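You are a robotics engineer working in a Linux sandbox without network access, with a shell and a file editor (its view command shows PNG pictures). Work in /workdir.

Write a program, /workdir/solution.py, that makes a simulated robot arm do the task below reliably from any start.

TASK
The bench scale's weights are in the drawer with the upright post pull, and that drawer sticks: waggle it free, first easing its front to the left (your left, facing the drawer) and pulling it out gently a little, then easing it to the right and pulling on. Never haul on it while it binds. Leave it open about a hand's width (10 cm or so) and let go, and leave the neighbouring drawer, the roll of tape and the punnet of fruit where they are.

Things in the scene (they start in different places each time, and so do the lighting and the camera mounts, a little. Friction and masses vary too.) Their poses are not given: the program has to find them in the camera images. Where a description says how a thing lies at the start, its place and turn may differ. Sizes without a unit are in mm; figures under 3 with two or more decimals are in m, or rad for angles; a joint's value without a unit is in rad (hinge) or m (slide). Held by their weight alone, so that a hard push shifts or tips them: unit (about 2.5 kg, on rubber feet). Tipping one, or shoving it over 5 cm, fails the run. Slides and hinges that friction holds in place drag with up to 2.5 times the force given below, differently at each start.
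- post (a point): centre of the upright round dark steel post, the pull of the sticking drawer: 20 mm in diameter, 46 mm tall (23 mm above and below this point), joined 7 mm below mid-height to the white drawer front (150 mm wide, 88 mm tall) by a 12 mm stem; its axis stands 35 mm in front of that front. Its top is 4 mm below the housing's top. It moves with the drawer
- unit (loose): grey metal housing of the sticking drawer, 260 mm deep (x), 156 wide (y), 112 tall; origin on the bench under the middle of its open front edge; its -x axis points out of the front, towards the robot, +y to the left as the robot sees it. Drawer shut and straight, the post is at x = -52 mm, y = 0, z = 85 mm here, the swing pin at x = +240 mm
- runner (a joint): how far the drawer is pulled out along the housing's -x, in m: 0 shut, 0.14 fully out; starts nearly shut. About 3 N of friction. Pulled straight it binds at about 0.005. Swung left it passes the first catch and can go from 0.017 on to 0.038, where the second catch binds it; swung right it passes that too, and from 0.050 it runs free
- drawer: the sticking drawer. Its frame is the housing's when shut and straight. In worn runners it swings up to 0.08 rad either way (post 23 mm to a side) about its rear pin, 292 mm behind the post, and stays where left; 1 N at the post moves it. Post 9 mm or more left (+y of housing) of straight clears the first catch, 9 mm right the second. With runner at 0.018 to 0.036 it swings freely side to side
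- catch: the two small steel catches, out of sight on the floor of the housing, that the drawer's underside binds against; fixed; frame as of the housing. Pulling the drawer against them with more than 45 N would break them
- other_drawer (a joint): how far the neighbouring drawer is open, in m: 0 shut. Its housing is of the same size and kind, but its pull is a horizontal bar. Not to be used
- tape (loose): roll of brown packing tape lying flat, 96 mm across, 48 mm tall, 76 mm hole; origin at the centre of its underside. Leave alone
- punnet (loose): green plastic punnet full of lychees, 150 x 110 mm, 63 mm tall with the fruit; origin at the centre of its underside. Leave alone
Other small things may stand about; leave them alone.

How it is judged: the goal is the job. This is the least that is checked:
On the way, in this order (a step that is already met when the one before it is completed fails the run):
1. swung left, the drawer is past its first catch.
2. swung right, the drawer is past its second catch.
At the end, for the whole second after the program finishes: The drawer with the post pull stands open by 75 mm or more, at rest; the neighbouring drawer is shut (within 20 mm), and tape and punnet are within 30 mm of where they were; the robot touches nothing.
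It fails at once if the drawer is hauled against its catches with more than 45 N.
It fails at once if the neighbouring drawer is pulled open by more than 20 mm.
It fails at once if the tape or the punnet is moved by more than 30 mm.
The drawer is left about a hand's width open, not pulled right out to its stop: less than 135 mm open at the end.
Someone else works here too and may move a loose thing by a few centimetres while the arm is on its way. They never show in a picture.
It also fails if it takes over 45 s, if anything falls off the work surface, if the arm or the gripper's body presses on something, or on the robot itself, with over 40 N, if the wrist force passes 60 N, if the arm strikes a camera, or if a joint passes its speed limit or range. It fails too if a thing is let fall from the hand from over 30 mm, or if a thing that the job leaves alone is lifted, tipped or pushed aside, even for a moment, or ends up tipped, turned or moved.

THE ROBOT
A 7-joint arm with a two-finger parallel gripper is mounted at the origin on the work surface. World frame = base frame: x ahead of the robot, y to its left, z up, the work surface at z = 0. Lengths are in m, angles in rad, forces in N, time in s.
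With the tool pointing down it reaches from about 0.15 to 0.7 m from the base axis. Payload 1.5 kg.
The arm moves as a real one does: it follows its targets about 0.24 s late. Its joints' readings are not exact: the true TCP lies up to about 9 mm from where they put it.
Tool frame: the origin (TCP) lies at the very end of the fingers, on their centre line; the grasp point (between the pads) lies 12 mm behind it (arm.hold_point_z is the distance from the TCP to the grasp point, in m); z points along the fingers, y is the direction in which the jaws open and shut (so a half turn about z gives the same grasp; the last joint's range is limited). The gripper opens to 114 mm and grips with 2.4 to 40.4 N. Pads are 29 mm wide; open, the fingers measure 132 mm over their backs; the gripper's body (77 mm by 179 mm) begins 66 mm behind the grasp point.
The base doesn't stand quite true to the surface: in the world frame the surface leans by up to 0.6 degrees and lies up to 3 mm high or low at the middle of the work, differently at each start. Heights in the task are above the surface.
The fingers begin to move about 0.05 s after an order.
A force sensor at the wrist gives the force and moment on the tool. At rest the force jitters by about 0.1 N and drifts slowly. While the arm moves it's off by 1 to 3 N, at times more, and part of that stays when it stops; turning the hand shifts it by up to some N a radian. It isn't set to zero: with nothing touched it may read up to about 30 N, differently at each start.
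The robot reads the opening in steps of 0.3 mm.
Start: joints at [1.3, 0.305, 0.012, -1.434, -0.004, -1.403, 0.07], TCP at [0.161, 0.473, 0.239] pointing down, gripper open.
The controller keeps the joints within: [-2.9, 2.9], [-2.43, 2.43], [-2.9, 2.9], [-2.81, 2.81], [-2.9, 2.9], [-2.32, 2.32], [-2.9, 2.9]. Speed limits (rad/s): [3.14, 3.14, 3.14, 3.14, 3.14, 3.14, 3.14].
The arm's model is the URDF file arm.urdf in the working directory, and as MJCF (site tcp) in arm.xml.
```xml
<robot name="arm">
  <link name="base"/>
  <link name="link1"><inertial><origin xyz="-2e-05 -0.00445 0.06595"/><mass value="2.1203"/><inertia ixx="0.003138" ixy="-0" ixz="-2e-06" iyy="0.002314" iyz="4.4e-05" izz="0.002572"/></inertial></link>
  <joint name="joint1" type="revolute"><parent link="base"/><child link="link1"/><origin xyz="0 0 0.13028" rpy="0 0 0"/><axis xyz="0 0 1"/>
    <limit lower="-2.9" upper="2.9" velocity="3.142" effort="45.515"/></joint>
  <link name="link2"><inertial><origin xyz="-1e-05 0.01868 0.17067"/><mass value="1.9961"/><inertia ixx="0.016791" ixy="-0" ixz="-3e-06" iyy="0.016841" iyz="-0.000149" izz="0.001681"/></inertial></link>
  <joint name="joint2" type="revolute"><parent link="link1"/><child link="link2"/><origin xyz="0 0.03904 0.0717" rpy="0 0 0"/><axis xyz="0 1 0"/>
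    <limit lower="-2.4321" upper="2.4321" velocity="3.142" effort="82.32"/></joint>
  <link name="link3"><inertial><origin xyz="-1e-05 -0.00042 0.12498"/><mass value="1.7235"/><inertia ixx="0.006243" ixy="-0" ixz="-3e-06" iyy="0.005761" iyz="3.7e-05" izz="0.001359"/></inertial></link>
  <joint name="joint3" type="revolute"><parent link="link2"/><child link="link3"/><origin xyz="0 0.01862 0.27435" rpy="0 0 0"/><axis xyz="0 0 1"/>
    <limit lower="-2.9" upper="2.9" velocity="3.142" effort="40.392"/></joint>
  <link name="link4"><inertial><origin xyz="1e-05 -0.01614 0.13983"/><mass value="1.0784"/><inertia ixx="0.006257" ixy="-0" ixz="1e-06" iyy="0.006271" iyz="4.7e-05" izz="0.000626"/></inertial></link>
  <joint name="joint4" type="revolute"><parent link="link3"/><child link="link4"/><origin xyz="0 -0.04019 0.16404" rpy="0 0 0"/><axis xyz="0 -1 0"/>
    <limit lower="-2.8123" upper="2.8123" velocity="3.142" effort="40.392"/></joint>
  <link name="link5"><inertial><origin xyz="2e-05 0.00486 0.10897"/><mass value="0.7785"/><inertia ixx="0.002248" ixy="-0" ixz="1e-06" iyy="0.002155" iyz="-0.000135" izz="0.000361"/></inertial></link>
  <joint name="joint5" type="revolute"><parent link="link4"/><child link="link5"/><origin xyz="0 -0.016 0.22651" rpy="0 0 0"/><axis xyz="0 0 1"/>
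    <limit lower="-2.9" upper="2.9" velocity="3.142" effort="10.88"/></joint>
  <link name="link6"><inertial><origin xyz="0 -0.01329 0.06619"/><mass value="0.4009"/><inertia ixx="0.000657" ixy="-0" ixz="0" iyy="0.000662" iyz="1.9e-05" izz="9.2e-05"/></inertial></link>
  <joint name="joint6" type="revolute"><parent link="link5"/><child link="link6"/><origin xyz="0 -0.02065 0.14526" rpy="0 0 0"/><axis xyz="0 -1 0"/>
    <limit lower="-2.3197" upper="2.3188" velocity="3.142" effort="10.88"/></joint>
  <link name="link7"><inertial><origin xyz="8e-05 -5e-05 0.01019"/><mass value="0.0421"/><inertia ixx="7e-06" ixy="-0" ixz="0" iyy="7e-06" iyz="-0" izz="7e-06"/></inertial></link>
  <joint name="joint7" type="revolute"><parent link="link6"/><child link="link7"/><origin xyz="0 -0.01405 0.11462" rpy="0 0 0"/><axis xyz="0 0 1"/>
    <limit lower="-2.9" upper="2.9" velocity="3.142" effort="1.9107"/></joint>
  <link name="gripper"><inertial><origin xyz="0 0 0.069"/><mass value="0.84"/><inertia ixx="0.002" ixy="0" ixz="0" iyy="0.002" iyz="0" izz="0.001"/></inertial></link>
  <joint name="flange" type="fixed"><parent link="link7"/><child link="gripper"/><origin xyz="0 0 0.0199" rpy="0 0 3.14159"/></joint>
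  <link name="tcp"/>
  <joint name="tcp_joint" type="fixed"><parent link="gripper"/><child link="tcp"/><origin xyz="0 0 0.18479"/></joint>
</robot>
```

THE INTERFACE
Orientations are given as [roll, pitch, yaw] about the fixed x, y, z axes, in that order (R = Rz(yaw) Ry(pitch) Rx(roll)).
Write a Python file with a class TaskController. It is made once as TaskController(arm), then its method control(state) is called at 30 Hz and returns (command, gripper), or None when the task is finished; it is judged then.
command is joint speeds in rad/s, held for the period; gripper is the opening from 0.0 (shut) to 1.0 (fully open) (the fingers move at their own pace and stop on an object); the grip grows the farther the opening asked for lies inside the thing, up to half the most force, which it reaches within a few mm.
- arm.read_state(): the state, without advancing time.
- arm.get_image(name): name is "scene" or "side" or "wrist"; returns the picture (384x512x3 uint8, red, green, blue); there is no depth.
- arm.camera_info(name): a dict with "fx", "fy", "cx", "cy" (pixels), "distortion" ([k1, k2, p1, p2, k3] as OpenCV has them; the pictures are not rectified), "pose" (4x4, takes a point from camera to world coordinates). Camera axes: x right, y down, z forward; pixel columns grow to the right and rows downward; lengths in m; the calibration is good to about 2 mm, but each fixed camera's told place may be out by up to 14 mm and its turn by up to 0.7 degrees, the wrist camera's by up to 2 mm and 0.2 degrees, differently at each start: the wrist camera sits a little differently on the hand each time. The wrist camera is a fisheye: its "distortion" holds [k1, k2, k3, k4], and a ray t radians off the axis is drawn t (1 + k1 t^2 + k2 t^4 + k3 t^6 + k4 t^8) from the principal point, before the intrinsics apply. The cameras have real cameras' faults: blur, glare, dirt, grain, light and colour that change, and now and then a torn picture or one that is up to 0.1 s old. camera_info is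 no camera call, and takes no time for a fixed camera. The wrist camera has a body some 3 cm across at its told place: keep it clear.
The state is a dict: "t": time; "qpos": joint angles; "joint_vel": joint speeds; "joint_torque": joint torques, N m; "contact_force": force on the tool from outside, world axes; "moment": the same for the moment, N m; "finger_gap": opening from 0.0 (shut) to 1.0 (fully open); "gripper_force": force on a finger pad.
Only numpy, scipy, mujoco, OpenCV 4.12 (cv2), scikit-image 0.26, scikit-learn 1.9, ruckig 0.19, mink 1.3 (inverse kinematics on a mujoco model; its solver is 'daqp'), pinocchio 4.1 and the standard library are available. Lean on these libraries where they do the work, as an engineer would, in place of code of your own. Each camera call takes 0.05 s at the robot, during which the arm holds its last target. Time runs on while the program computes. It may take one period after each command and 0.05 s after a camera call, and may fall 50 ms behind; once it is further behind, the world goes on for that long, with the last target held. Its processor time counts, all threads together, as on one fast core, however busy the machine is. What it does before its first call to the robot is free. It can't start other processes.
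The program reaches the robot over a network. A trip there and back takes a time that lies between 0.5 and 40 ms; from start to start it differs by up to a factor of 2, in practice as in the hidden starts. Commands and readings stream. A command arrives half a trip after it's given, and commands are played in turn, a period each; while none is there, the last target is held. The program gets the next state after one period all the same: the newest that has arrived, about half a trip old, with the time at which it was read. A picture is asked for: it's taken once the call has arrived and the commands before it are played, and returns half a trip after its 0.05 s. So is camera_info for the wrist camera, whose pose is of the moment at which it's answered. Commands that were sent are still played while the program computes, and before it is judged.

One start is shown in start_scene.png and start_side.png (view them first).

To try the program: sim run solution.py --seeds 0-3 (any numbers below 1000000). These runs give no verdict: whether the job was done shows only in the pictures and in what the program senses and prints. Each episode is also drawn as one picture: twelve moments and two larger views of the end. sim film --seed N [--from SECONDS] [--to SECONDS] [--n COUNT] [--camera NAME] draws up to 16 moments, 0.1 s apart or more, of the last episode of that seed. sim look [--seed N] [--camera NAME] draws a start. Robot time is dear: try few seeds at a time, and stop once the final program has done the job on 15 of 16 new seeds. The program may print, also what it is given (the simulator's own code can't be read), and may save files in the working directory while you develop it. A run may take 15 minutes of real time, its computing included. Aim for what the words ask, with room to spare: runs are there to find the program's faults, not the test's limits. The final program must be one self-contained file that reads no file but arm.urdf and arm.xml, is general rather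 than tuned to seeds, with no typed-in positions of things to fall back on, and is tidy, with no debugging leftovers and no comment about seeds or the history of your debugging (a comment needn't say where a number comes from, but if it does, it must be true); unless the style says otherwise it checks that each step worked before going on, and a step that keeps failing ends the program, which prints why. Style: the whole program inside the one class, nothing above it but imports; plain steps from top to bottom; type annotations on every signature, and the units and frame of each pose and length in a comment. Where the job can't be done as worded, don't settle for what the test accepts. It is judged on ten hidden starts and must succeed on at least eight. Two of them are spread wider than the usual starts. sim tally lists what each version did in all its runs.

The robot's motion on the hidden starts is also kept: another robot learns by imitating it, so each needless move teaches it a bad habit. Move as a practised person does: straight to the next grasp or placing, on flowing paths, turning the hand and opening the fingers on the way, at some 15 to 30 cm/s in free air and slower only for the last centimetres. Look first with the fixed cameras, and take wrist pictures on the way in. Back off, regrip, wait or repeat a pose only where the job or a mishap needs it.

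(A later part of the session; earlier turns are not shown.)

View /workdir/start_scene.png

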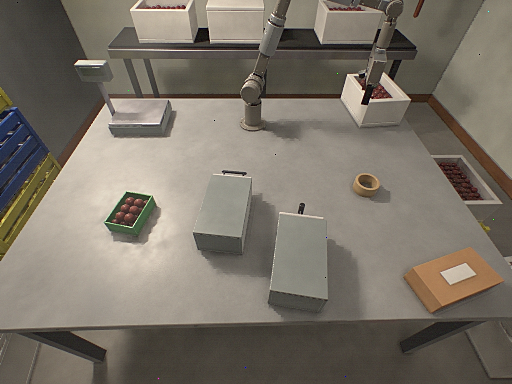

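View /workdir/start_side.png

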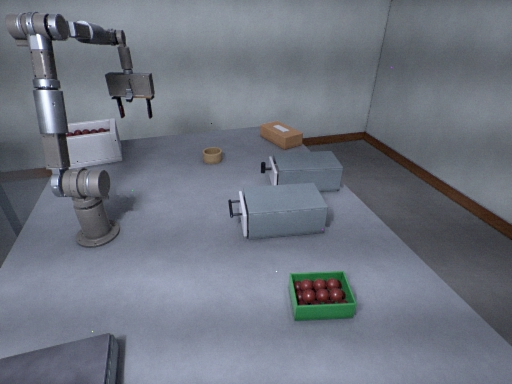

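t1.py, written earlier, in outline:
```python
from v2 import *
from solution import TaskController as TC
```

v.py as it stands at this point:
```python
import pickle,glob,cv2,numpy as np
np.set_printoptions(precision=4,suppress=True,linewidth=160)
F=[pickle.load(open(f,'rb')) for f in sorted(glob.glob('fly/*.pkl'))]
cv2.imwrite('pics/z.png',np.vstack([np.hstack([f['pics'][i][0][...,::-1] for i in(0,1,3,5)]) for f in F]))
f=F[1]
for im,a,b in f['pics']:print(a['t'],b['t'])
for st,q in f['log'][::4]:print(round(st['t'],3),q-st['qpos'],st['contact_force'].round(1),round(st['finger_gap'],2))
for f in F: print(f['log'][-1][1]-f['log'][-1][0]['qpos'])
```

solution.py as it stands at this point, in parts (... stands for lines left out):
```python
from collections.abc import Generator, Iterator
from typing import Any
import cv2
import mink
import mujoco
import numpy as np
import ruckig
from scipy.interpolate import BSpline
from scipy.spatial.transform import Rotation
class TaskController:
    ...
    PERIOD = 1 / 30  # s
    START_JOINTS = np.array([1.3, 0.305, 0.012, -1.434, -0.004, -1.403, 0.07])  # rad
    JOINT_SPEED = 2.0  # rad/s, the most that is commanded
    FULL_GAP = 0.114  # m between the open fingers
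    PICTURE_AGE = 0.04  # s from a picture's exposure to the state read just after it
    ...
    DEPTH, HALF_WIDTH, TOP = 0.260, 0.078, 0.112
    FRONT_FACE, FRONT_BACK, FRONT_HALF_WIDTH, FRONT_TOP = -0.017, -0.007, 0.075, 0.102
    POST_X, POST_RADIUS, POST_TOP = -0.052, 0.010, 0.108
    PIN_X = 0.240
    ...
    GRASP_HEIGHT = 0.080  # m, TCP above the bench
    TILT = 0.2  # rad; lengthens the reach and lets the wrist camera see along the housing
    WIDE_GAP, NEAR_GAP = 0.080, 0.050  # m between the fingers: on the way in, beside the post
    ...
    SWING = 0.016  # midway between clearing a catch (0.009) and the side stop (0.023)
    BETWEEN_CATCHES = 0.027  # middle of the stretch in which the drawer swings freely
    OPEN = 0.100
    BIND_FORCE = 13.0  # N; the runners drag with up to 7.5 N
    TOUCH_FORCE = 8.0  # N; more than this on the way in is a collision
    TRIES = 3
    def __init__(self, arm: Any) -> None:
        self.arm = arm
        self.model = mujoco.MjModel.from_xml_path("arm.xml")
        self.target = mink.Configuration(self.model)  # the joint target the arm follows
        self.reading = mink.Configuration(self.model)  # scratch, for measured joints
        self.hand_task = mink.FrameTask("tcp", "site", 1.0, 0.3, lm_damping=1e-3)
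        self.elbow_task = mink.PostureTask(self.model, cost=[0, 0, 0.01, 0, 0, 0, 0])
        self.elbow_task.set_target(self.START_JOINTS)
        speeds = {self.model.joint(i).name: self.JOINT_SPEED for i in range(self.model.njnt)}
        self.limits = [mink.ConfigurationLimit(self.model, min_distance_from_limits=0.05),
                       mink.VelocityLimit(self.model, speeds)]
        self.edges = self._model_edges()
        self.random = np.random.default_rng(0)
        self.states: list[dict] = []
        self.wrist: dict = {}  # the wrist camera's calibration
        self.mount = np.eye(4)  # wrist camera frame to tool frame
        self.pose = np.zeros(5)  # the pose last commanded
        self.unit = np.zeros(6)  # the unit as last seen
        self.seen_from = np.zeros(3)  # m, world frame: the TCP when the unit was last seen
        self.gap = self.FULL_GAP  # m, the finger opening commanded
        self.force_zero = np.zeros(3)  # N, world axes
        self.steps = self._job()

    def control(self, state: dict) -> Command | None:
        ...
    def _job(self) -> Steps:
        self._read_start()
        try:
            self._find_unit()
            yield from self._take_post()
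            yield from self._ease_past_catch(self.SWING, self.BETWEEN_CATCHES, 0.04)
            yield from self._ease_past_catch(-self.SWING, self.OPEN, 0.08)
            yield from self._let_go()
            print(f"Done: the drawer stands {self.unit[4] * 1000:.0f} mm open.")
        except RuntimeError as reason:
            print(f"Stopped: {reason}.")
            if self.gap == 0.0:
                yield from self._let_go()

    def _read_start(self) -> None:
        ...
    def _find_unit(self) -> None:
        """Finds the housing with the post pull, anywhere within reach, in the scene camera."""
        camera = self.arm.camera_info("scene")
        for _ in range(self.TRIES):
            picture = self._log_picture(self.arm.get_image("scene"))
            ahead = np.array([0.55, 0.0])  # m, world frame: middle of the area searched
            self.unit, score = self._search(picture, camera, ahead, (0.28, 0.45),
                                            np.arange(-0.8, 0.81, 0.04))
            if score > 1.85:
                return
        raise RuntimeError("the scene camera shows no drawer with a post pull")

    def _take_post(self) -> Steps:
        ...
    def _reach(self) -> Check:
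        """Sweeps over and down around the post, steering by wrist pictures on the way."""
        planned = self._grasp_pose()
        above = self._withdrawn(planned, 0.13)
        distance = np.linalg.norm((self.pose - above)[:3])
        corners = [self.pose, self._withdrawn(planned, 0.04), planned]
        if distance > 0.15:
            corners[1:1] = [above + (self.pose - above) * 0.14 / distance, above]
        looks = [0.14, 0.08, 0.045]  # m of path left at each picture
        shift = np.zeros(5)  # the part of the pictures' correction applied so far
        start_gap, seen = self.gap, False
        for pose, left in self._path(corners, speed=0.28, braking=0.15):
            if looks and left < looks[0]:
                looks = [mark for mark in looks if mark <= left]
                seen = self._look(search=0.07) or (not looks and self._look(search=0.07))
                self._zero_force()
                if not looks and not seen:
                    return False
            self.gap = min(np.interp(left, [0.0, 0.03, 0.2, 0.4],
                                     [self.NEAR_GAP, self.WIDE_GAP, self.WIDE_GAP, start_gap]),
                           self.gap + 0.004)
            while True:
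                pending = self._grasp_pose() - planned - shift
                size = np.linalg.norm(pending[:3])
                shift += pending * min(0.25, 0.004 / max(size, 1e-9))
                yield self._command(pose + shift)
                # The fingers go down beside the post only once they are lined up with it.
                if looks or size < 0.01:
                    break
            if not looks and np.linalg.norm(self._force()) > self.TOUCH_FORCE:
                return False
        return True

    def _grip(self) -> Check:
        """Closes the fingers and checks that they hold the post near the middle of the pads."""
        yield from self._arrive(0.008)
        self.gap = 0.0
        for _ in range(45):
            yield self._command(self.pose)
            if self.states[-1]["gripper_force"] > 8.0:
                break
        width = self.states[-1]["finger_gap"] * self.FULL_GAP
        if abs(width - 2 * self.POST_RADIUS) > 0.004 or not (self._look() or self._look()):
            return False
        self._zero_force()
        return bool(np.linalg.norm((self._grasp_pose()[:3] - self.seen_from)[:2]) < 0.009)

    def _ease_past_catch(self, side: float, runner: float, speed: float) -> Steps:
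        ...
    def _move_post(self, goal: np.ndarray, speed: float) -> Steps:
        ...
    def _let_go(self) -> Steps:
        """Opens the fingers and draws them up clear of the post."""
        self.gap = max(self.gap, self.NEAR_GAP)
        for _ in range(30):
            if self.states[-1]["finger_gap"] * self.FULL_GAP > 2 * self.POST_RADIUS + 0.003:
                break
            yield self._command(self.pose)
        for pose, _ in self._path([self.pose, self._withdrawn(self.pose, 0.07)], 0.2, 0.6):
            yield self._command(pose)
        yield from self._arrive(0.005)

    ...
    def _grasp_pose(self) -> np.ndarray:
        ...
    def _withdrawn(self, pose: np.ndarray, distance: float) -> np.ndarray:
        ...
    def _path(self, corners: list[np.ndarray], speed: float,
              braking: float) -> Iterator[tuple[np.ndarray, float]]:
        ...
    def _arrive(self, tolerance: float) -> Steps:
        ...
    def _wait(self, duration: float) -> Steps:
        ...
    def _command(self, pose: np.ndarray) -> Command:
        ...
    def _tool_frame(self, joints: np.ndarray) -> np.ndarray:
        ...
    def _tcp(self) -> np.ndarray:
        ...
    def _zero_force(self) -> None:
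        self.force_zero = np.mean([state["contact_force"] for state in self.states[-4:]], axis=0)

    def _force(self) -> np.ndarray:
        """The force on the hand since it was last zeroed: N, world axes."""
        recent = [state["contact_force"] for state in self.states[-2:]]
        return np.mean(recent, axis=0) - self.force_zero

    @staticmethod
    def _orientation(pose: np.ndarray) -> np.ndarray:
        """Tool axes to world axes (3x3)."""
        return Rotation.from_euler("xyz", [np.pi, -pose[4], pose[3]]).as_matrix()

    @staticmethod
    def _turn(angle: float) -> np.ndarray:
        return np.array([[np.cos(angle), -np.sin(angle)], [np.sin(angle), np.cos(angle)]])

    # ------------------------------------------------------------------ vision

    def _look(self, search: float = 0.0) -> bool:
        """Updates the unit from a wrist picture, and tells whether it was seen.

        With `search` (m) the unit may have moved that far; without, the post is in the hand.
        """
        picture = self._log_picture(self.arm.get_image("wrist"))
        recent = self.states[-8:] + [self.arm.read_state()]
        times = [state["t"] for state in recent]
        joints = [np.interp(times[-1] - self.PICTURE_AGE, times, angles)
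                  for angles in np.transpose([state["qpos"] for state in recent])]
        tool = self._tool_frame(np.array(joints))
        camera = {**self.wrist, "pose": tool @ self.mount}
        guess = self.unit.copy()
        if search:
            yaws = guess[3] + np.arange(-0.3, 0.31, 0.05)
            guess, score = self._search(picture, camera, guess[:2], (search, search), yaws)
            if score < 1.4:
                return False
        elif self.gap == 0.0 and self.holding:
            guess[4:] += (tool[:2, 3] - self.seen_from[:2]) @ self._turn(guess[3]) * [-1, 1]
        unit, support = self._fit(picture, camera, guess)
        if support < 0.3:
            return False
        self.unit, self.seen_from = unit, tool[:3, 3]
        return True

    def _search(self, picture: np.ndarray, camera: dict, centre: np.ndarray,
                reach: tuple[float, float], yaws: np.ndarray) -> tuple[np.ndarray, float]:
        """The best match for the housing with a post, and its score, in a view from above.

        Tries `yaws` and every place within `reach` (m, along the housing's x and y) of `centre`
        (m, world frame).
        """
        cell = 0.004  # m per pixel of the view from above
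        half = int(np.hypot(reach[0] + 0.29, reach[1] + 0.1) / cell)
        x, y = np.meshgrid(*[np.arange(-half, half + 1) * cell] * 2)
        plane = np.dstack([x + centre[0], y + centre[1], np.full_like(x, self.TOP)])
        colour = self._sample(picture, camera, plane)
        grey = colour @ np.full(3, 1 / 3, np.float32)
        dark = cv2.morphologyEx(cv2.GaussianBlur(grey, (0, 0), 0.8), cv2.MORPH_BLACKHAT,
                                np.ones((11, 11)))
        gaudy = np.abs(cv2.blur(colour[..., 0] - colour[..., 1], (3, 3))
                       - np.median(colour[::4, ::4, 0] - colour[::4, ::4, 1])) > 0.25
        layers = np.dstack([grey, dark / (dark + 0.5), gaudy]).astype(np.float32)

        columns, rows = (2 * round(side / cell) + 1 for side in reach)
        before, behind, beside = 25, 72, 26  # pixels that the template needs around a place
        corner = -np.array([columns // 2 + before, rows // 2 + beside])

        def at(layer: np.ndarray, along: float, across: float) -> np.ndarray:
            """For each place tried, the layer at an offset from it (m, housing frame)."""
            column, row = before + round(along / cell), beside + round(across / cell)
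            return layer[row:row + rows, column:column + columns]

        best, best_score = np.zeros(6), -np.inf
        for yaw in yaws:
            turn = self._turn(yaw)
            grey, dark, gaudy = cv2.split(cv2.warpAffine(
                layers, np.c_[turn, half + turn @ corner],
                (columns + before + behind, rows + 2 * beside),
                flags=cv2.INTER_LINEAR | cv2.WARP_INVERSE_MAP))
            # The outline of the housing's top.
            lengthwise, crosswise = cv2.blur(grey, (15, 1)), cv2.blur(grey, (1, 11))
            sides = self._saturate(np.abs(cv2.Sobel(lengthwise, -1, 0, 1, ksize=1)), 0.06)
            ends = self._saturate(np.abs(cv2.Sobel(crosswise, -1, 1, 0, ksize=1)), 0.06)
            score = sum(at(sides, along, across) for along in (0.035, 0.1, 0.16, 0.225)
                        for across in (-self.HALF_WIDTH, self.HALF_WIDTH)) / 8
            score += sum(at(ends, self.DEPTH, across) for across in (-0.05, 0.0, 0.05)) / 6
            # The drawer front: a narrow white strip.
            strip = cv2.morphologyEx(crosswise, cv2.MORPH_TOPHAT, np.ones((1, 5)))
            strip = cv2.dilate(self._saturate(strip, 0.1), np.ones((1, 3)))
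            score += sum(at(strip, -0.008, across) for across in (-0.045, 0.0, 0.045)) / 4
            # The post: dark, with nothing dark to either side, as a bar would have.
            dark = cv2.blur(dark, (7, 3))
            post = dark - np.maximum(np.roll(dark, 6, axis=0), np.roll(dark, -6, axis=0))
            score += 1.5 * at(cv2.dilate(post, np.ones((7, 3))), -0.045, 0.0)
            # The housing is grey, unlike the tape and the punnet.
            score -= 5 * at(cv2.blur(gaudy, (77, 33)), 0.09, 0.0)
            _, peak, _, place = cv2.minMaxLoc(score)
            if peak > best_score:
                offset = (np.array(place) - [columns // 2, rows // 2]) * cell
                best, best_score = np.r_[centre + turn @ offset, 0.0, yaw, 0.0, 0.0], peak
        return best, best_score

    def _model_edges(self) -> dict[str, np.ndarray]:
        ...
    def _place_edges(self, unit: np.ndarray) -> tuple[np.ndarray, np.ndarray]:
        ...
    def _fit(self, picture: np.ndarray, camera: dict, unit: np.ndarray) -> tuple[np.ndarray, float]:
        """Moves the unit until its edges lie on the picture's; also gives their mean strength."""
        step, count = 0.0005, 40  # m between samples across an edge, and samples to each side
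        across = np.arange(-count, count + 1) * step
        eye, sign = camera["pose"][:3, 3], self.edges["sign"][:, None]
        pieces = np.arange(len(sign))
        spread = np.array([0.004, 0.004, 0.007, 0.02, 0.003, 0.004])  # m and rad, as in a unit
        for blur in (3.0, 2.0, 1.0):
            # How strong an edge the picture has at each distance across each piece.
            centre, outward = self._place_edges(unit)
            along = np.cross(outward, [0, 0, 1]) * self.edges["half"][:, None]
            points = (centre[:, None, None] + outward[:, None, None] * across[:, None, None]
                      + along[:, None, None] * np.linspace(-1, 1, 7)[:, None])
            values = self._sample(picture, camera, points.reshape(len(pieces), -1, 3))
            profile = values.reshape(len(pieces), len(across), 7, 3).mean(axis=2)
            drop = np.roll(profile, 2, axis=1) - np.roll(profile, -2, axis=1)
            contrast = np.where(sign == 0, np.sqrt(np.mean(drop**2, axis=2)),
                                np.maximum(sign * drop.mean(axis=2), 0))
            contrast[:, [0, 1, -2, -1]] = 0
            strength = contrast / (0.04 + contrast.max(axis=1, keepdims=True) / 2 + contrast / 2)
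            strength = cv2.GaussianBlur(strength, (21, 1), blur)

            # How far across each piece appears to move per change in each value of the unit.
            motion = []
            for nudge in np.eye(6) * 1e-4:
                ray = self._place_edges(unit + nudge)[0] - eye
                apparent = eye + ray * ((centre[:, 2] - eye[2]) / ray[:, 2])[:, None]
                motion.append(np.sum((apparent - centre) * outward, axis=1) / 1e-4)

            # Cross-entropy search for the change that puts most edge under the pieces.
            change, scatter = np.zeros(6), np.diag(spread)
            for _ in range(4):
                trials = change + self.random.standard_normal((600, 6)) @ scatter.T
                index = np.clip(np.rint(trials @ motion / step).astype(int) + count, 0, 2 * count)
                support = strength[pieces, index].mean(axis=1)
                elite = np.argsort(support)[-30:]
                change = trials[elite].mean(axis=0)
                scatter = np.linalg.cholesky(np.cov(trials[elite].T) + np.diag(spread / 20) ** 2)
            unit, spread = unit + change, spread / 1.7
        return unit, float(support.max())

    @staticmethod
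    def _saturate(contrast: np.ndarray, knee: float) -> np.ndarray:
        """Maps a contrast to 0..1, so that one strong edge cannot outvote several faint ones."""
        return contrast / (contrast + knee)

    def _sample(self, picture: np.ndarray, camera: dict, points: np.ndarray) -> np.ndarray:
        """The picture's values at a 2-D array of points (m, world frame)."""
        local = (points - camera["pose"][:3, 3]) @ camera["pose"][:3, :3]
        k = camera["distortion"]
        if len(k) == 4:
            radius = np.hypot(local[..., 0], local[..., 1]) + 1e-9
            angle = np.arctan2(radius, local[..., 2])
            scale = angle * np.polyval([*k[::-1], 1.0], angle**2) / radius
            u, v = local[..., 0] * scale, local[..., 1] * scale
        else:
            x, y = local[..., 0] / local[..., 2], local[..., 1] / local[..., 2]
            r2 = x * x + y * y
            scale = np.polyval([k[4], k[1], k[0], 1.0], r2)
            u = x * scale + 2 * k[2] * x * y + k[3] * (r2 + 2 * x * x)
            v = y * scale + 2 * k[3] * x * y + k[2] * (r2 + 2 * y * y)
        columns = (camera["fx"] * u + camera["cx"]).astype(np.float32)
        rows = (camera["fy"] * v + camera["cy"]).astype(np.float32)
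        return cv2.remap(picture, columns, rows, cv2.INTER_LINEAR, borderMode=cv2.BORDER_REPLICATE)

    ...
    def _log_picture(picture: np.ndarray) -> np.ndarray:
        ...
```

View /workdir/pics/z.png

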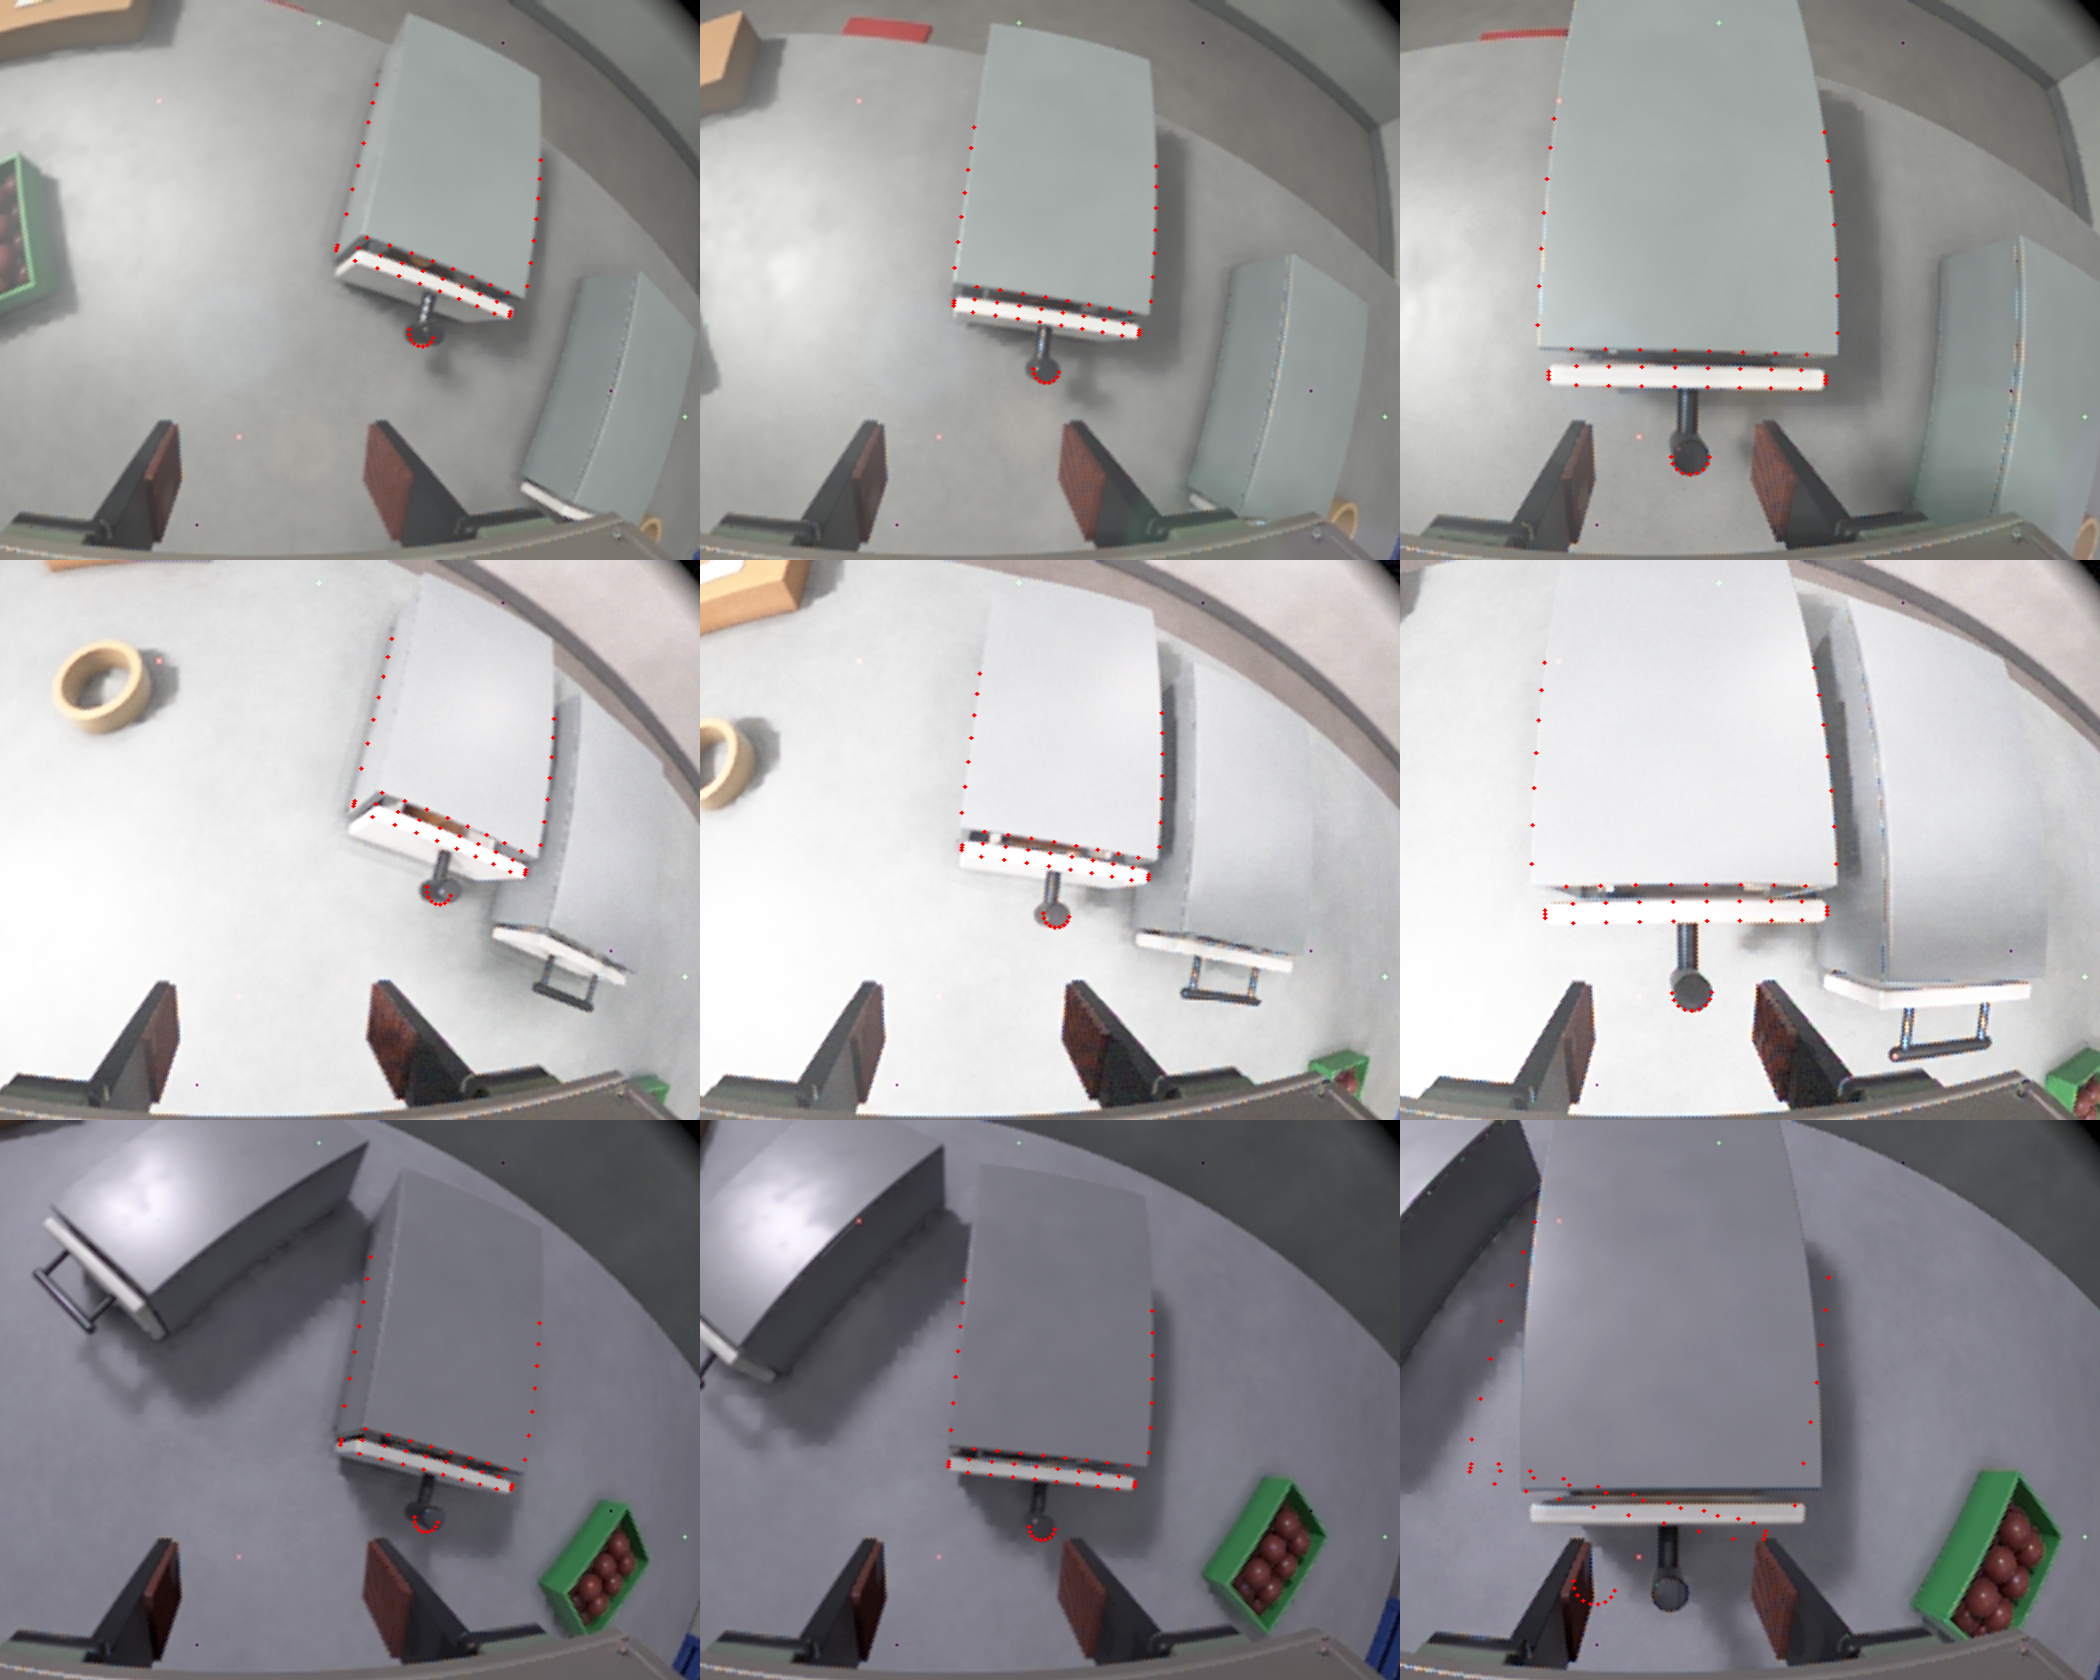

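```bash
cd /workdir; python - <<'E'
s=open('solution.py').read()
a=s.index('    def _look(');b=s.index('    def _search(')
s=s[:a]+'''    def _look(self, search: float = 0.0) -> bool:
        """Updates the unit from a wrist picture, and tells whether it was seen.

        `search` (m) is how far someone may have moved the unit since it was last seen.
        """
        picture = self._log_picture(self.arm.get_image("wrist"))
        recent = self.states[-8:] + [self.arm.read_state()]
        times = [state["t"] for state in recent]
        joints = [np.interp(times[-1] - self.PICTURE_AGE, times, angles)
                  for angles in np.transpose([state["qpos"] for state in recent])]
        tool = self._tool_frame(np.array(joints))
        camera = {**self.wrist, "pose": tool @ self.mount}
        guesses = [self.unit.copy()]
        if self.holding:
            guesses[0][4:] += (tool[:2, 3] - self.seen_from[:2]) @ self._turn(self.unit[3]) * [-1, 1]
        if search:
            hand = self._hand_mask(picture.shape[:2], recent[-1]["finger_gap"] * self.FULL_GAP)
            centre = np.r_[self.unit[:2], np.clip(self.unit[2], -0.012, 0.012)]
            yaws = self.unit[3] + np.arange(-0.3, 0.31, 0.05)
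            guesses.append(self._search(picture, hand, camera, centre, (search, search), yaws)[0])
        fits = [self._fit(picture, camera, guess) for guess in guesses]
        unit, support = max(fits, key=lambda fit: fit[1])
        if support < 0.45:
            return False
        self.unit, self.seen_from = unit, tool[:3, 3]
        return True

    def _hand_mask(self, shape: tuple[int, int], gap: float) -> np.ndarray:
        """1 where the wrist picture shows the hand, with its fingers `gap` (m) apart."""
        mask = np.zeros(shape, np.float32)
        camera = {**self.wrist, "pose": self.mount}
        for sign in (-1, 1):
            finger = np.array([[x, sign * (gap / 2 + y), z] for x in (-0.018, 0.018)
                               for y in (-0.003, 0.02) for z in (0.002, -0.08)])  # m, tool frame
            outline = cv2.convexHull(self._project(camera, finger).astype(np.int32))
            cv2.fillConvexPoly(mask, outline, 1.0)
        body_edge = np.array([0.039, 0.0, -0.077])  # m, tool frame
        mask[int(self._project(camera, body_edge)[1]) - 10:] = 1.0
        return mask

'''+s[b:]
s=s.replace('''    def _search(self, picture: np.ndarray, camera: dict, centre: np.ndarray,
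                reach''','''    def _search(self, picture: np.ndarray, hand: np.ndarray, camera: dict, centre: np.ndarray,
                reach''')
s=s.replace('''of `centre`
        (m, world frame).
''','''of `centre`
        (m, world frame, on the bench). Where `hand` is 1, the picture shows no post.
''')
s=s.replace('''np.dstack([x + centre[0], y + centre[1], np.full_like(x, self.TOP)])
        colour = self._sample(picture, camera, plane)''','''np.dstack([x, y, np.full_like(x, self.TOP)]) + centre
        pixels = self._project(camera, plane)
        colour, clear = self._sample(picture, pixels), 1 - self._sample(hand, pixels)''')
s=s.replace("[grey, dark / (dark + 0.5), gaudy]","[grey, self._saturate(dark, 0.5) * clear, gaudy * clear]")
s=s.replace("best, best_score = np.r_[centre + turn @ offset, 0.0, yaw, 0.0, 0.0], peak","best = np.r_[centre[:2] + turn @ offset, centre[2], yaw, 0.0, 0.0]\n                best_score = peak")
s=s.replace("self._sample(picture, camera, points.reshape(len(pieces), -1, 3))","self._sample(picture, self._project(camera, points.reshape(len(pieces), -1, 3)))")
s=s.replace('''    def _sample(self, picture: np.ndarray, camera: dict, points: np.ndarray) -> np.ndarray:
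        """The picture's values at a 2-D array of points (m, world frame)."""
''','''    @staticmethod
    def _project(camera: dict, points: np.ndarray) -> np.ndarray:
        """The pixels [column, row] of points (m, in the frame of the camera's pose)."""
''')
a=s.index('        columns = (camera["fx"]');b=s.index('    @staticmethod\n    def _log_picture')
s=s[:a]+'''        return np.stack([camera["fx"] * u + camera["cx"], camera["fy"] * v + camera["cy"]],
                        axis=-1).astype(np.float32)

    @staticmethod
    def _sample(picture: np.ndarray, pixels: np.ndarray) -> np.ndarray:
        return cv2.remap(picture, pixels, None, cv2.INTER_LINEAR, borderMode=cv2.BORDER_REPLICATE)

'''+s[b:]
s=s.replace('''            ahead = np.array([0.55, 0.0])  # m, world frame: middle of the area searched
            self.unit, score = self._search(picture, camera, ahead, (0.28, 0.45),
                                            np.arange(-0.8, 0.81, 0.04))''','''            ahead = np.array([0.55, 0.0, 0.0])  # m, world frame: middle of the area searched
            self.unit, score = self._search(picture, np.zeros_like(picture[..., 0]), camera, ahead,
                                            (0.28, 0.45), np.arange(-0.8, 0.81, 0.04))''')
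s=s.replace("        self.force_zero = np.zeros(3)  #","        self.holding = False\n        self.force_zero = np.zeros(3)  #")
s=s.replace('''        self._zero_force()
        return bool(np.linalg.norm((self._grasp_pose()[:3] - self.seen_from)[:2]) < 0.009)''','''        self._zero_force()
        self.holding = bool(np.linalg.norm(self._grasp_pose()[:2] - self.seen_from[:2]) < 0.009)
        return self.holding''')
s=s.replace("            if self.gap == 0.0:\n","            if self.holding:\n")
s=s.replace("        self.gap = max(self.gap, self.NEAR_GAP)\n","        self.gap, self.holding = max(self.gap, self.NEAR_GAP), False\n")
open('solution.py','w').write(s)
E
cat > t2.py <<'E'
from t1 import *
rng=np.random.default_rng(0)
for f in F:
    c.wrist=f['info'];c.mount=np.linalg.inv(fk(f['q0']))@f['info']['pose']
    ref=None
    for k in (3,2,4,5):
        im,a,b=f['pics'][k]
        tt=b['t']-.04;q=np.array([np.interp(tt,[a['t'],b['t']],[a['qpos'][i],b['qpos'][i]]) for i in range(7)])
        cam=dict(f['info']);cam['pose']=fk(q)@c.mount;L=c._log_picture(im);h=c._hand_mask(L.shape[:2],b['finger_gap']*.114)
        U=[];S=[];S2=[]
        for r in range(8):
            p=np.array(f['est'][:3]) if ref is None else ref[[0,1,3]]+rng.uniform(-1,1,3)*[.05,.05,.15]
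            z=0 if ref is None or k==2 else ref[2]
            g,s=c._search(L,h,cam,np.r_[p[:2],z],(.07,.07),p[2]+np.arange(-.3,.31,.05));u,su=c._fit(L,cam,g);U.append(u);S.append(su)
            if ref is not None:
                v,sv=c._fit(L,cam,np.r_[ref[:2]+(p[:2]-ref[:2])*.6,z,ref[3],0,0]);S2.append(sv if np.abs(v-u)[:2].max()>.005 else 0)
        if ref is None: ref=np.median(U,0)
        print(k,np.median(U,0),np.ptp(U,axis=0),round(min(S),2),round(max(S2+[0]),2))
    print()
o=im.copy();o[...,1]=np.where(h>0,160,o[...,1]);cv2.imwrite('pics/z.png',o[...,::-1]*2)
E
OMP_NUM_THREADS=1 python t2.py
```

```text
3 [ 0.6819  0.073  -0.0086  0.1366  0.0013 -0.0009] [0.0001 0.0001 0.0002 0.0014 0.0002 0.0002] 0.77 0
2 [ 0.6831  0.0698 -0.007   0.1327  0.0012  0.0001] [0.0002 0.0002 0.0008 0.0025 0.0002 0.0004] 0.76 0.39
4 [ 0.6818  0.0737 -0.0085  0.1383  0.0014 -0.001 ] [0.0001 0.0002 0.0002 0.002  0.0002 0.0003] 0.75 0.38
5 [ 0.6819  0.0735 -0.0067  0.1382  0.0014 -0.001 ] [0.0001 0.0002 0.0002 0.0017 0.0002 0.0002] 0.76 0.44

3 [ 0.6109  0.1051 -0.0057  0.162  -0.0006 -0.0016] [0.0002 0.0002 0.0004 0.0014 0.0004 0.0002] 0.61 0
2 [ 0.6123  0.1014 -0.0021  0.1592 -0.     -0.0002] [0.0003 0.0002 0.0005 0.0023 0.0002 0.0003] 0.62 0.35
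4 [ 0.6108  0.1054 -0.0039  0.1656  0.0006 -0.0016] [0.0002 0.0001 0.0003 0.0027 0.0001 0.0004] 0.64 0.33
5 [ 0.611   0.1053 -0.0029  0.1669  0.0008 -0.0015] [0.0002 0.0002 0.0004 0.0023 0.0001 0.0003] 0.65 0.33

3 [ 0.5547 -0.1021 -0.0115  0.2071  0.0013  0.0018] [0.0001 0.0002 0.0007 0.0013 0.0002 0.0003] 0.76 0
2 [ 0.5556 -0.1052 -0.0092  0.2055  0.0016  0.0031] [0.0002 0.0003 0.0007 0.0033 0.0002 0.0005] 0.74 0.44
4 [ 0.5546 -0.1022 -0.0167  0.2059  0.0018  0.0016] [0.0001 0.0002 0.0003 0.0014 0.0001 0.0003] 0.74 0.46
5 [ 0.5553 -0.1019 -0.0079  0.2066  0.0021  0.0017] [0.0001 0.0001 0.0003 0.0011 0.0003 0.0002] 0.78 0.77

3 [ 0.6322 -0.1967 -0.0138 -0.208   0.0014 -0.0019] [0.0002 0.0003 0.0004 0.0012 0.0003 0.0004] 0.73 0
2 [ 0.6312 -0.2001 -0.0115 -0.2128  0.0001 -0.0013] [0.0001 0.0002 0.0003 0.0015 0.0001 0.0002] 0.65 0.37
4 [ 0.6319 -0.1964 -0.0109 -0.2066  0.0014 -0.002 ] [0.0001 0.0002 0.0004 0.0018 0.0001 0.0002] 0.66 0.42
5 [ 0.632  -0.1972 -0.0091 -0.2027  0.0015 -0.0012] [0.1088 0.0483 0.0025 0.0221 0.0013 0.0048] 0.3 0.67

3 [ 0.6261  0.157  -0.0102  0.005   0.0013 -0.0029] [0.0001 0.0002 0.0003 0.0013 0.0002 0.0002] 0.62 0
2 [ 0.6275  0.1537 -0.0072 -0.0042  0.0002 -0.0024] [0.0002 0.0004 0.0007 0.0032 0.0002 0.0004] 0.6 0.37
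4 [ 0.6262  0.1578 -0.0093  0.0012  0.0025 -0.0036] [0.0068 0.0158 0.0125 0.3218 0.0066 0.0026] 0.28 0.35
5 [ 0.6226  0.1692 -0.0059  0.2934 -0.0038 -0.0003] [0.0225 0.0218 0.0557 0.2104 0.0082 0.0174] 0.24 0.47

3 [ 0.6763 -0.199  -0.0143 -0.3854  0.001   0.0015] [0.0001 0.0003 0.0006 0.0024 0.0002 0.0005] 0.73 0
2 [ 0.6761 -0.2026 -0.0136 -0.3886  0.0004  0.0031] [0.0004 0.0013 0.0006 0.011  0.0003 0.002 ] 0.66 0.35
4 [ 0.6759 -0.1983 -0.0129 -0.3822  0.0013  0.0015] [0.0001 0.0003 0.0006 0.0023 0.0001 0.0003] 0.66 0.58
5 [ 0.6757 -0.1986 -0.0121 -0.3824  0.0013  0.0017] [0.095  0.0331 0.0039 0.0192 0.0043 0.0058] 0.38 0.65
```

```bash
cd /workdir; cat > t3.py <<'E'
from t1 import *
import solution
rows=[]
for fi,k,ref in ((4,5,[.6262,.1575,-.009,.003]),(4,4,[.6262,.1575,-.009,.003]),(3,5,[.632,-.197,-.009,-.203]),(5,5,[.6757,-.1986,-.012,-.38])):
    f=F[fi];c.wrist=f['info'];c.mount=np.linalg.inv(fk(f['q0']))@f['info']['pose']
    im,a,b=f['pics'][k];cam=dict(f['info']);cam['pose']=fk((a['qpos']+b['qpos'])/2)@c.mount;L=c._log_picture(im);h=c._hand_mask(L.shape[:2],b['finger_gap']*.114)
    ims=[];o=cv2.dilate;o2=cv2.split
    def dl(x,k): ims.append(x);return o(x,k)
    def sp(x): r=o2(x);ims.extend(r);return r
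    cv2.dilate=dl;cv2.split=sp
    print(c._search(L,h,cam,np.array(ref[:3]),(.07,.07),[ref[3]]),c._search(L,h,cam,np.array(ref[:3]),(.004,.004),[ref[3]]))
    cv2.dilate=o;cv2.split=o2
    print(c._search(L,h,cam,np.array(ref[:3]),(.07,.07),ref[3]+np.arange(-.4,.4,.05)))
    ims[0]=(ims[0]-ims[0].min())/np.ptp(ims[0])
    rows.append(np.hstack(ims[:5]))
cv2.imwrite('pics/z.png',cv2.resize(np.clip(np.vstack(rows)*255,0,255).astype(np.uint8),None,fx=3,fy=3,interpolation=0))
E
python t3.py
```

View /workdir/pics/z.png

```text
(array([ 0.6262,  0.1575, -0.009 ,  0.003 ,  0.    ,  0.    ]), 1.3855867385864258) (array([ 0.6262,  0.1575, -0.009 ,  0.003 ,  0.    ,  0.    ]), 1.385685920715332)
(array([ 0.6371,  0.1743, -0.009 ,  0.353 ,  0.    ,  0.    ]), 1.3928611278533936)
(array([ 0.6262,  0.1575, -0.009 ,  0.003 ,  0.    ,  0.    ]), 1.3759734630584717) (array([ 0.6262,  0.1575, -0.009 ,  0.003 ,  0.    ,  0.    ]), 1.376098871231079)
(array([ 0.6262,  0.1575, -0.009 ,  0.003 ,  0.    ,  0.    ]), 1.3759734630584717)
(array([ 0.632, -0.197, -0.009, -0.203,  0.   ,  0.   ]), 1.1329776048660278) (array([ 0.632, -0.197, -0.009, -0.203,  0.   ,  0.   ]), 1.1329560279846191)
(array([ 0.632, -0.197, -0.009, -0.203,  0.   ,  0.   ]), 1.1329776048660278)
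(array([ 0.6646, -0.1941, -0.012 , -0.38  ,  0.    ,  0.    ]), 1.0397547483444214) (array([ 0.6757, -0.1986, -0.012 , -0.38  ,  0.    ,  0.    ]), 1.0386478900909424)
(array([ 0.6132, -0.1487, -0.012 , -0.03  ,  0.    ,  0.    ]), 1.12882399559021)
```

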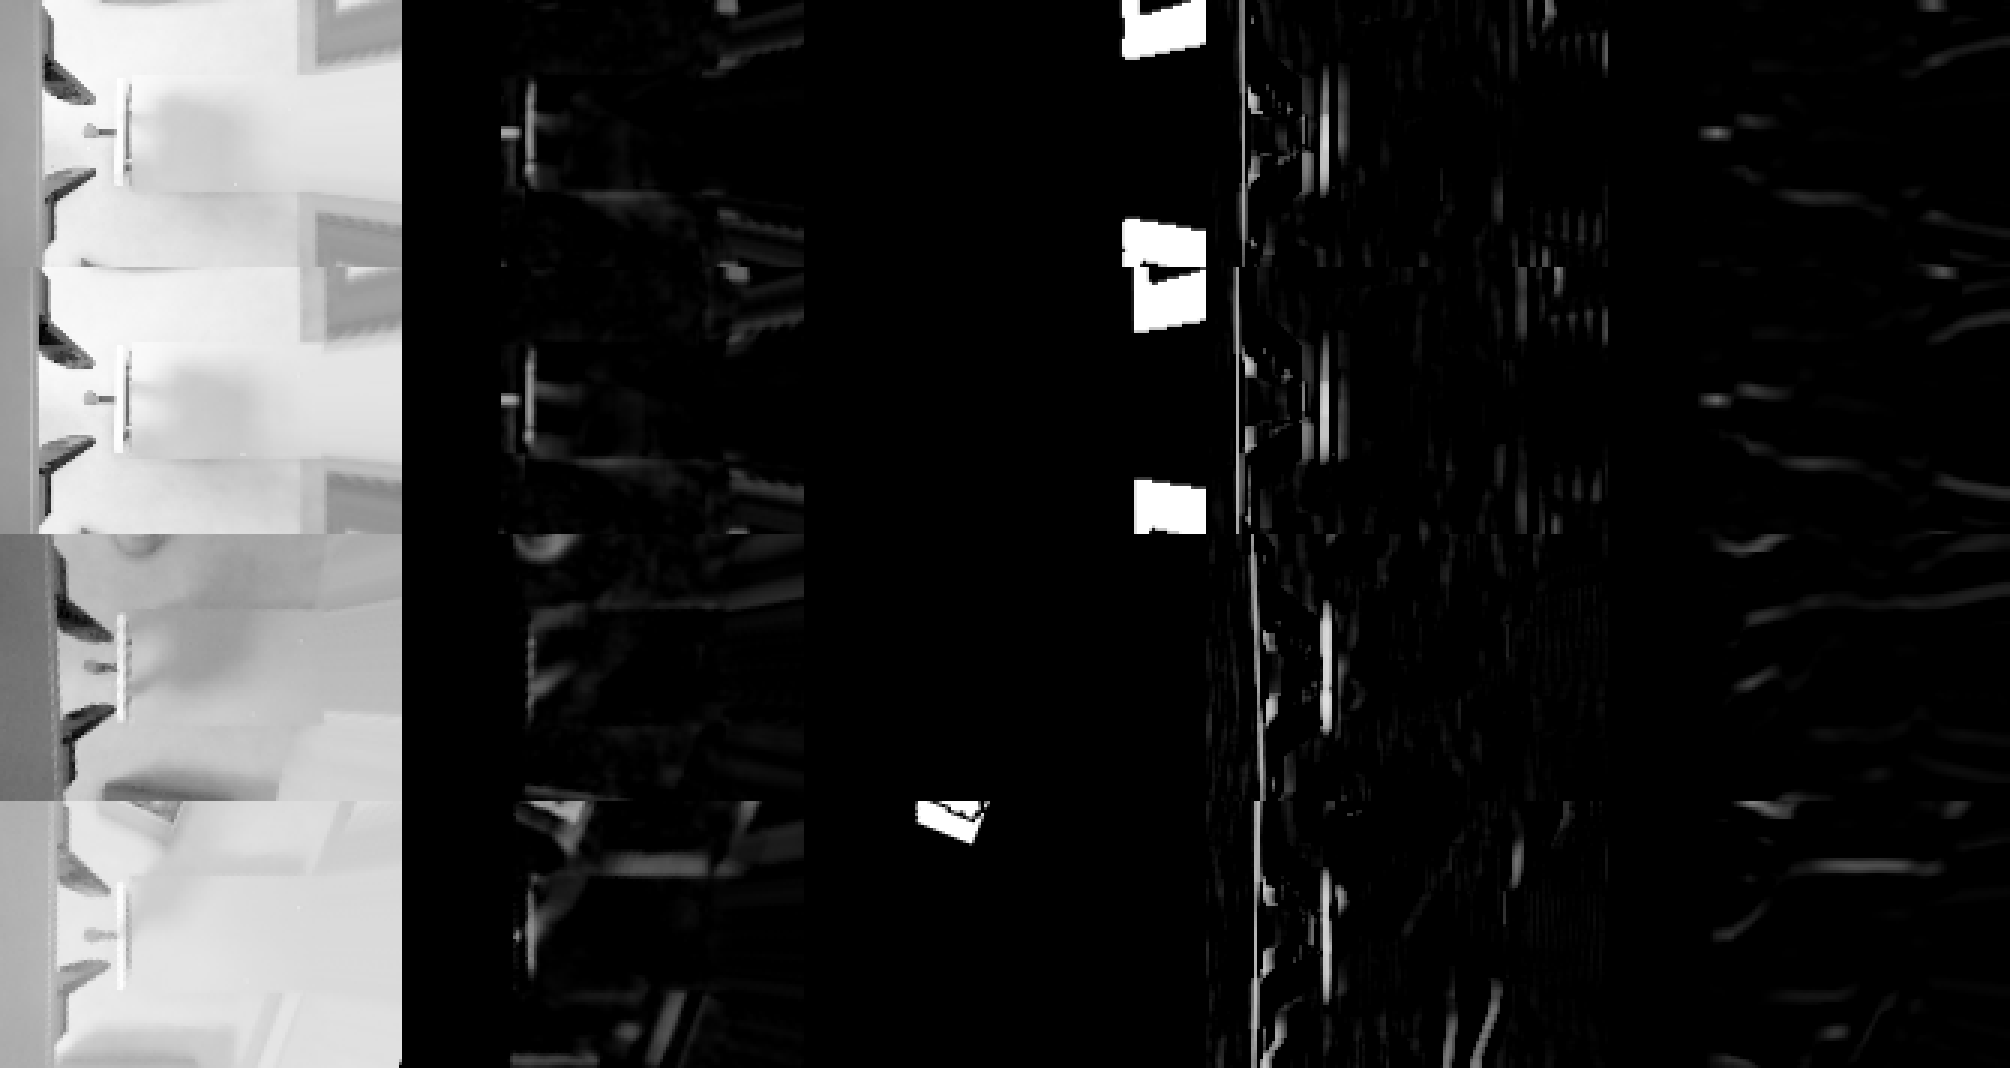

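```bash
cd /workdir; python - <<'E'
s=open('solution.py').read()
s=s.replace('''        body_edge = np.array([0.039, 0.0, -0.077])  # m, tool frame
        mask[int(self._project(camera, body_edge)[1]) - 10:] = 1.0''','''        behind_body = np.array([-0.04, 0.0, 0.0])  # m, tool frame: the body hides what lies beyond
        mask[int(self._project(camera, behind_body)[1]):] = 1.0''')
open('solution.py','w').write(s)
E
OMP_NUM_THREADS=1 python t2.py
```

```text
3 [ 0.6819  0.073  -0.0086  0.1366  0.0013 -0.0009] [0.0001 0.0001 0.0002 0.0014 0.0002 0.0002] 0.77 0
2 [ 0.6831  0.0698 -0.007   0.1327  0.0012  0.0001] [0.0002 0.0002 0.0008 0.0025 0.0002 0.0004] 0.76 0.39
4 [ 0.6818  0.0737 -0.0085  0.1383  0.0014 -0.001 ] [0.0001 0.0002 0.0002 0.002  0.0002 0.0003] 0.75 0.38
5 [ 0.6819  0.0734 -0.0067  0.1384  0.0014 -0.001 ] [0.0001 0.0001 0.0002 0.0016 0.0002 0.0002] 0.76 0.44

3 [ 0.6109  0.1051 -0.0057  0.162  -0.0006 -0.0016] [0.0002 0.0002 0.0004 0.0014 0.0004 0.0002] 0.61 0
2 [ 0.6123  0.1014 -0.0021  0.1592 -0.     -0.0002] [0.0003 0.0002 0.0005 0.0023 0.0002 0.0003] 0.62 0.35
4 [ 0.6108  0.1054 -0.0039  0.1656  0.0006 -0.0016] [0.0002 0.0001 0.0003 0.002  0.0002 0.0002] 0.64 0.33
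5 [ 0.611   0.1053 -0.0028  0.1667  0.0008 -0.0015] [0.0001 0.0002 0.0004 0.0021 0.0002 0.0004] 0.65 0.33

3 [ 0.5547 -0.1021 -0.0115  0.2071  0.0013  0.0018] [0.0001 0.0002 0.0007 0.0013 0.0002 0.0003] 0.76 0
2 [ 0.5556 -0.1052 -0.0091  0.2054  0.0016  0.0031] [0.0002 0.0003 0.0007 0.0033 0.0003 0.0005] 0.74 0.44
4 [ 0.5546 -0.1022 -0.0168  0.2058  0.0018  0.0016] [0.0001 0.0002 0.0003 0.0014 0.0001 0.0002] 0.75 0.46
5 [ 0.5553 -0.1019 -0.0079  0.207   0.0021  0.0017] [0.0001 0.0002 0.0004 0.002  0.0002 0.0003] 0.78 0.77

3 [ 0.6322 -0.1967 -0.0138 -0.208   0.0014 -0.0019] [0.0002 0.0003 0.0004 0.0012 0.0003 0.0004] 0.73 0
2 [ 0.6312 -0.2001 -0.0115 -0.2128  0.0001 -0.0013] [0.0001 0.0002 0.0003 0.0015 0.0001 0.0002] 0.65 0.37
4 [ 0.6319 -0.1964 -0.0109 -0.2066  0.0014 -0.002 ] [0.0001 0.0002 0.0004 0.0018 0.0001 0.0002] 0.66 0.42
5 [ 0.632  -0.1971 -0.0092 -0.2027  0.0015 -0.0012] [0.0001 0.0002 0.0004 0.0013 0.0002 0.0003] 0.67 0.67

3 [ 0.6261  0.157  -0.0103  0.0054  0.0013 -0.0028] [0.0001 0.0001 0.0005 0.0012 0.0002 0.0002] 0.62 0
2 [ 0.6276  0.1537 -0.0073 -0.0047  0.0002 -0.0024] [0.0003 0.0003 0.0009 0.0024 0.0001 0.0004] 0.6 0.46
4 [ 0.6262  0.1578 -0.0094  0.0002  0.0025 -0.0037] [0.0001 0.0003 0.0005 0.0029 0.0003 0.0004] 0.6 0.36
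5 [ 0.6265  0.158  -0.0077 -0.0009  0.0027 -0.004 ] [0.0001 0.0001 0.0002 0.0015 0.0001 0.0002] 0.62 0.33

3 [ 0.6762 -0.199  -0.0145 -0.386   0.001   0.0014] [0.0001 0.0002 0.0006 0.0017 0.0002 0.0002] 0.73 0
2 [ 0.6761 -0.2026 -0.0137 -0.3885  0.0005  0.0031] [0.0004 0.0025 0.0024 0.0156 0.0006 0.0033] 0.64 0.34
4 [ 0.6759 -0.1982 -0.0129 -0.3828  0.0013  0.0014] [0.0002 0.0001 0.0005 0.0014 0.0001 0.0002] 0.66 0.58
5 [ 0.6757 -0.1987 -0.012  -0.3824  0.0013  0.0018] [0.0002 0.0003 0.0003 0.0039 0.0001 0.0003] 0.66 0.66
```

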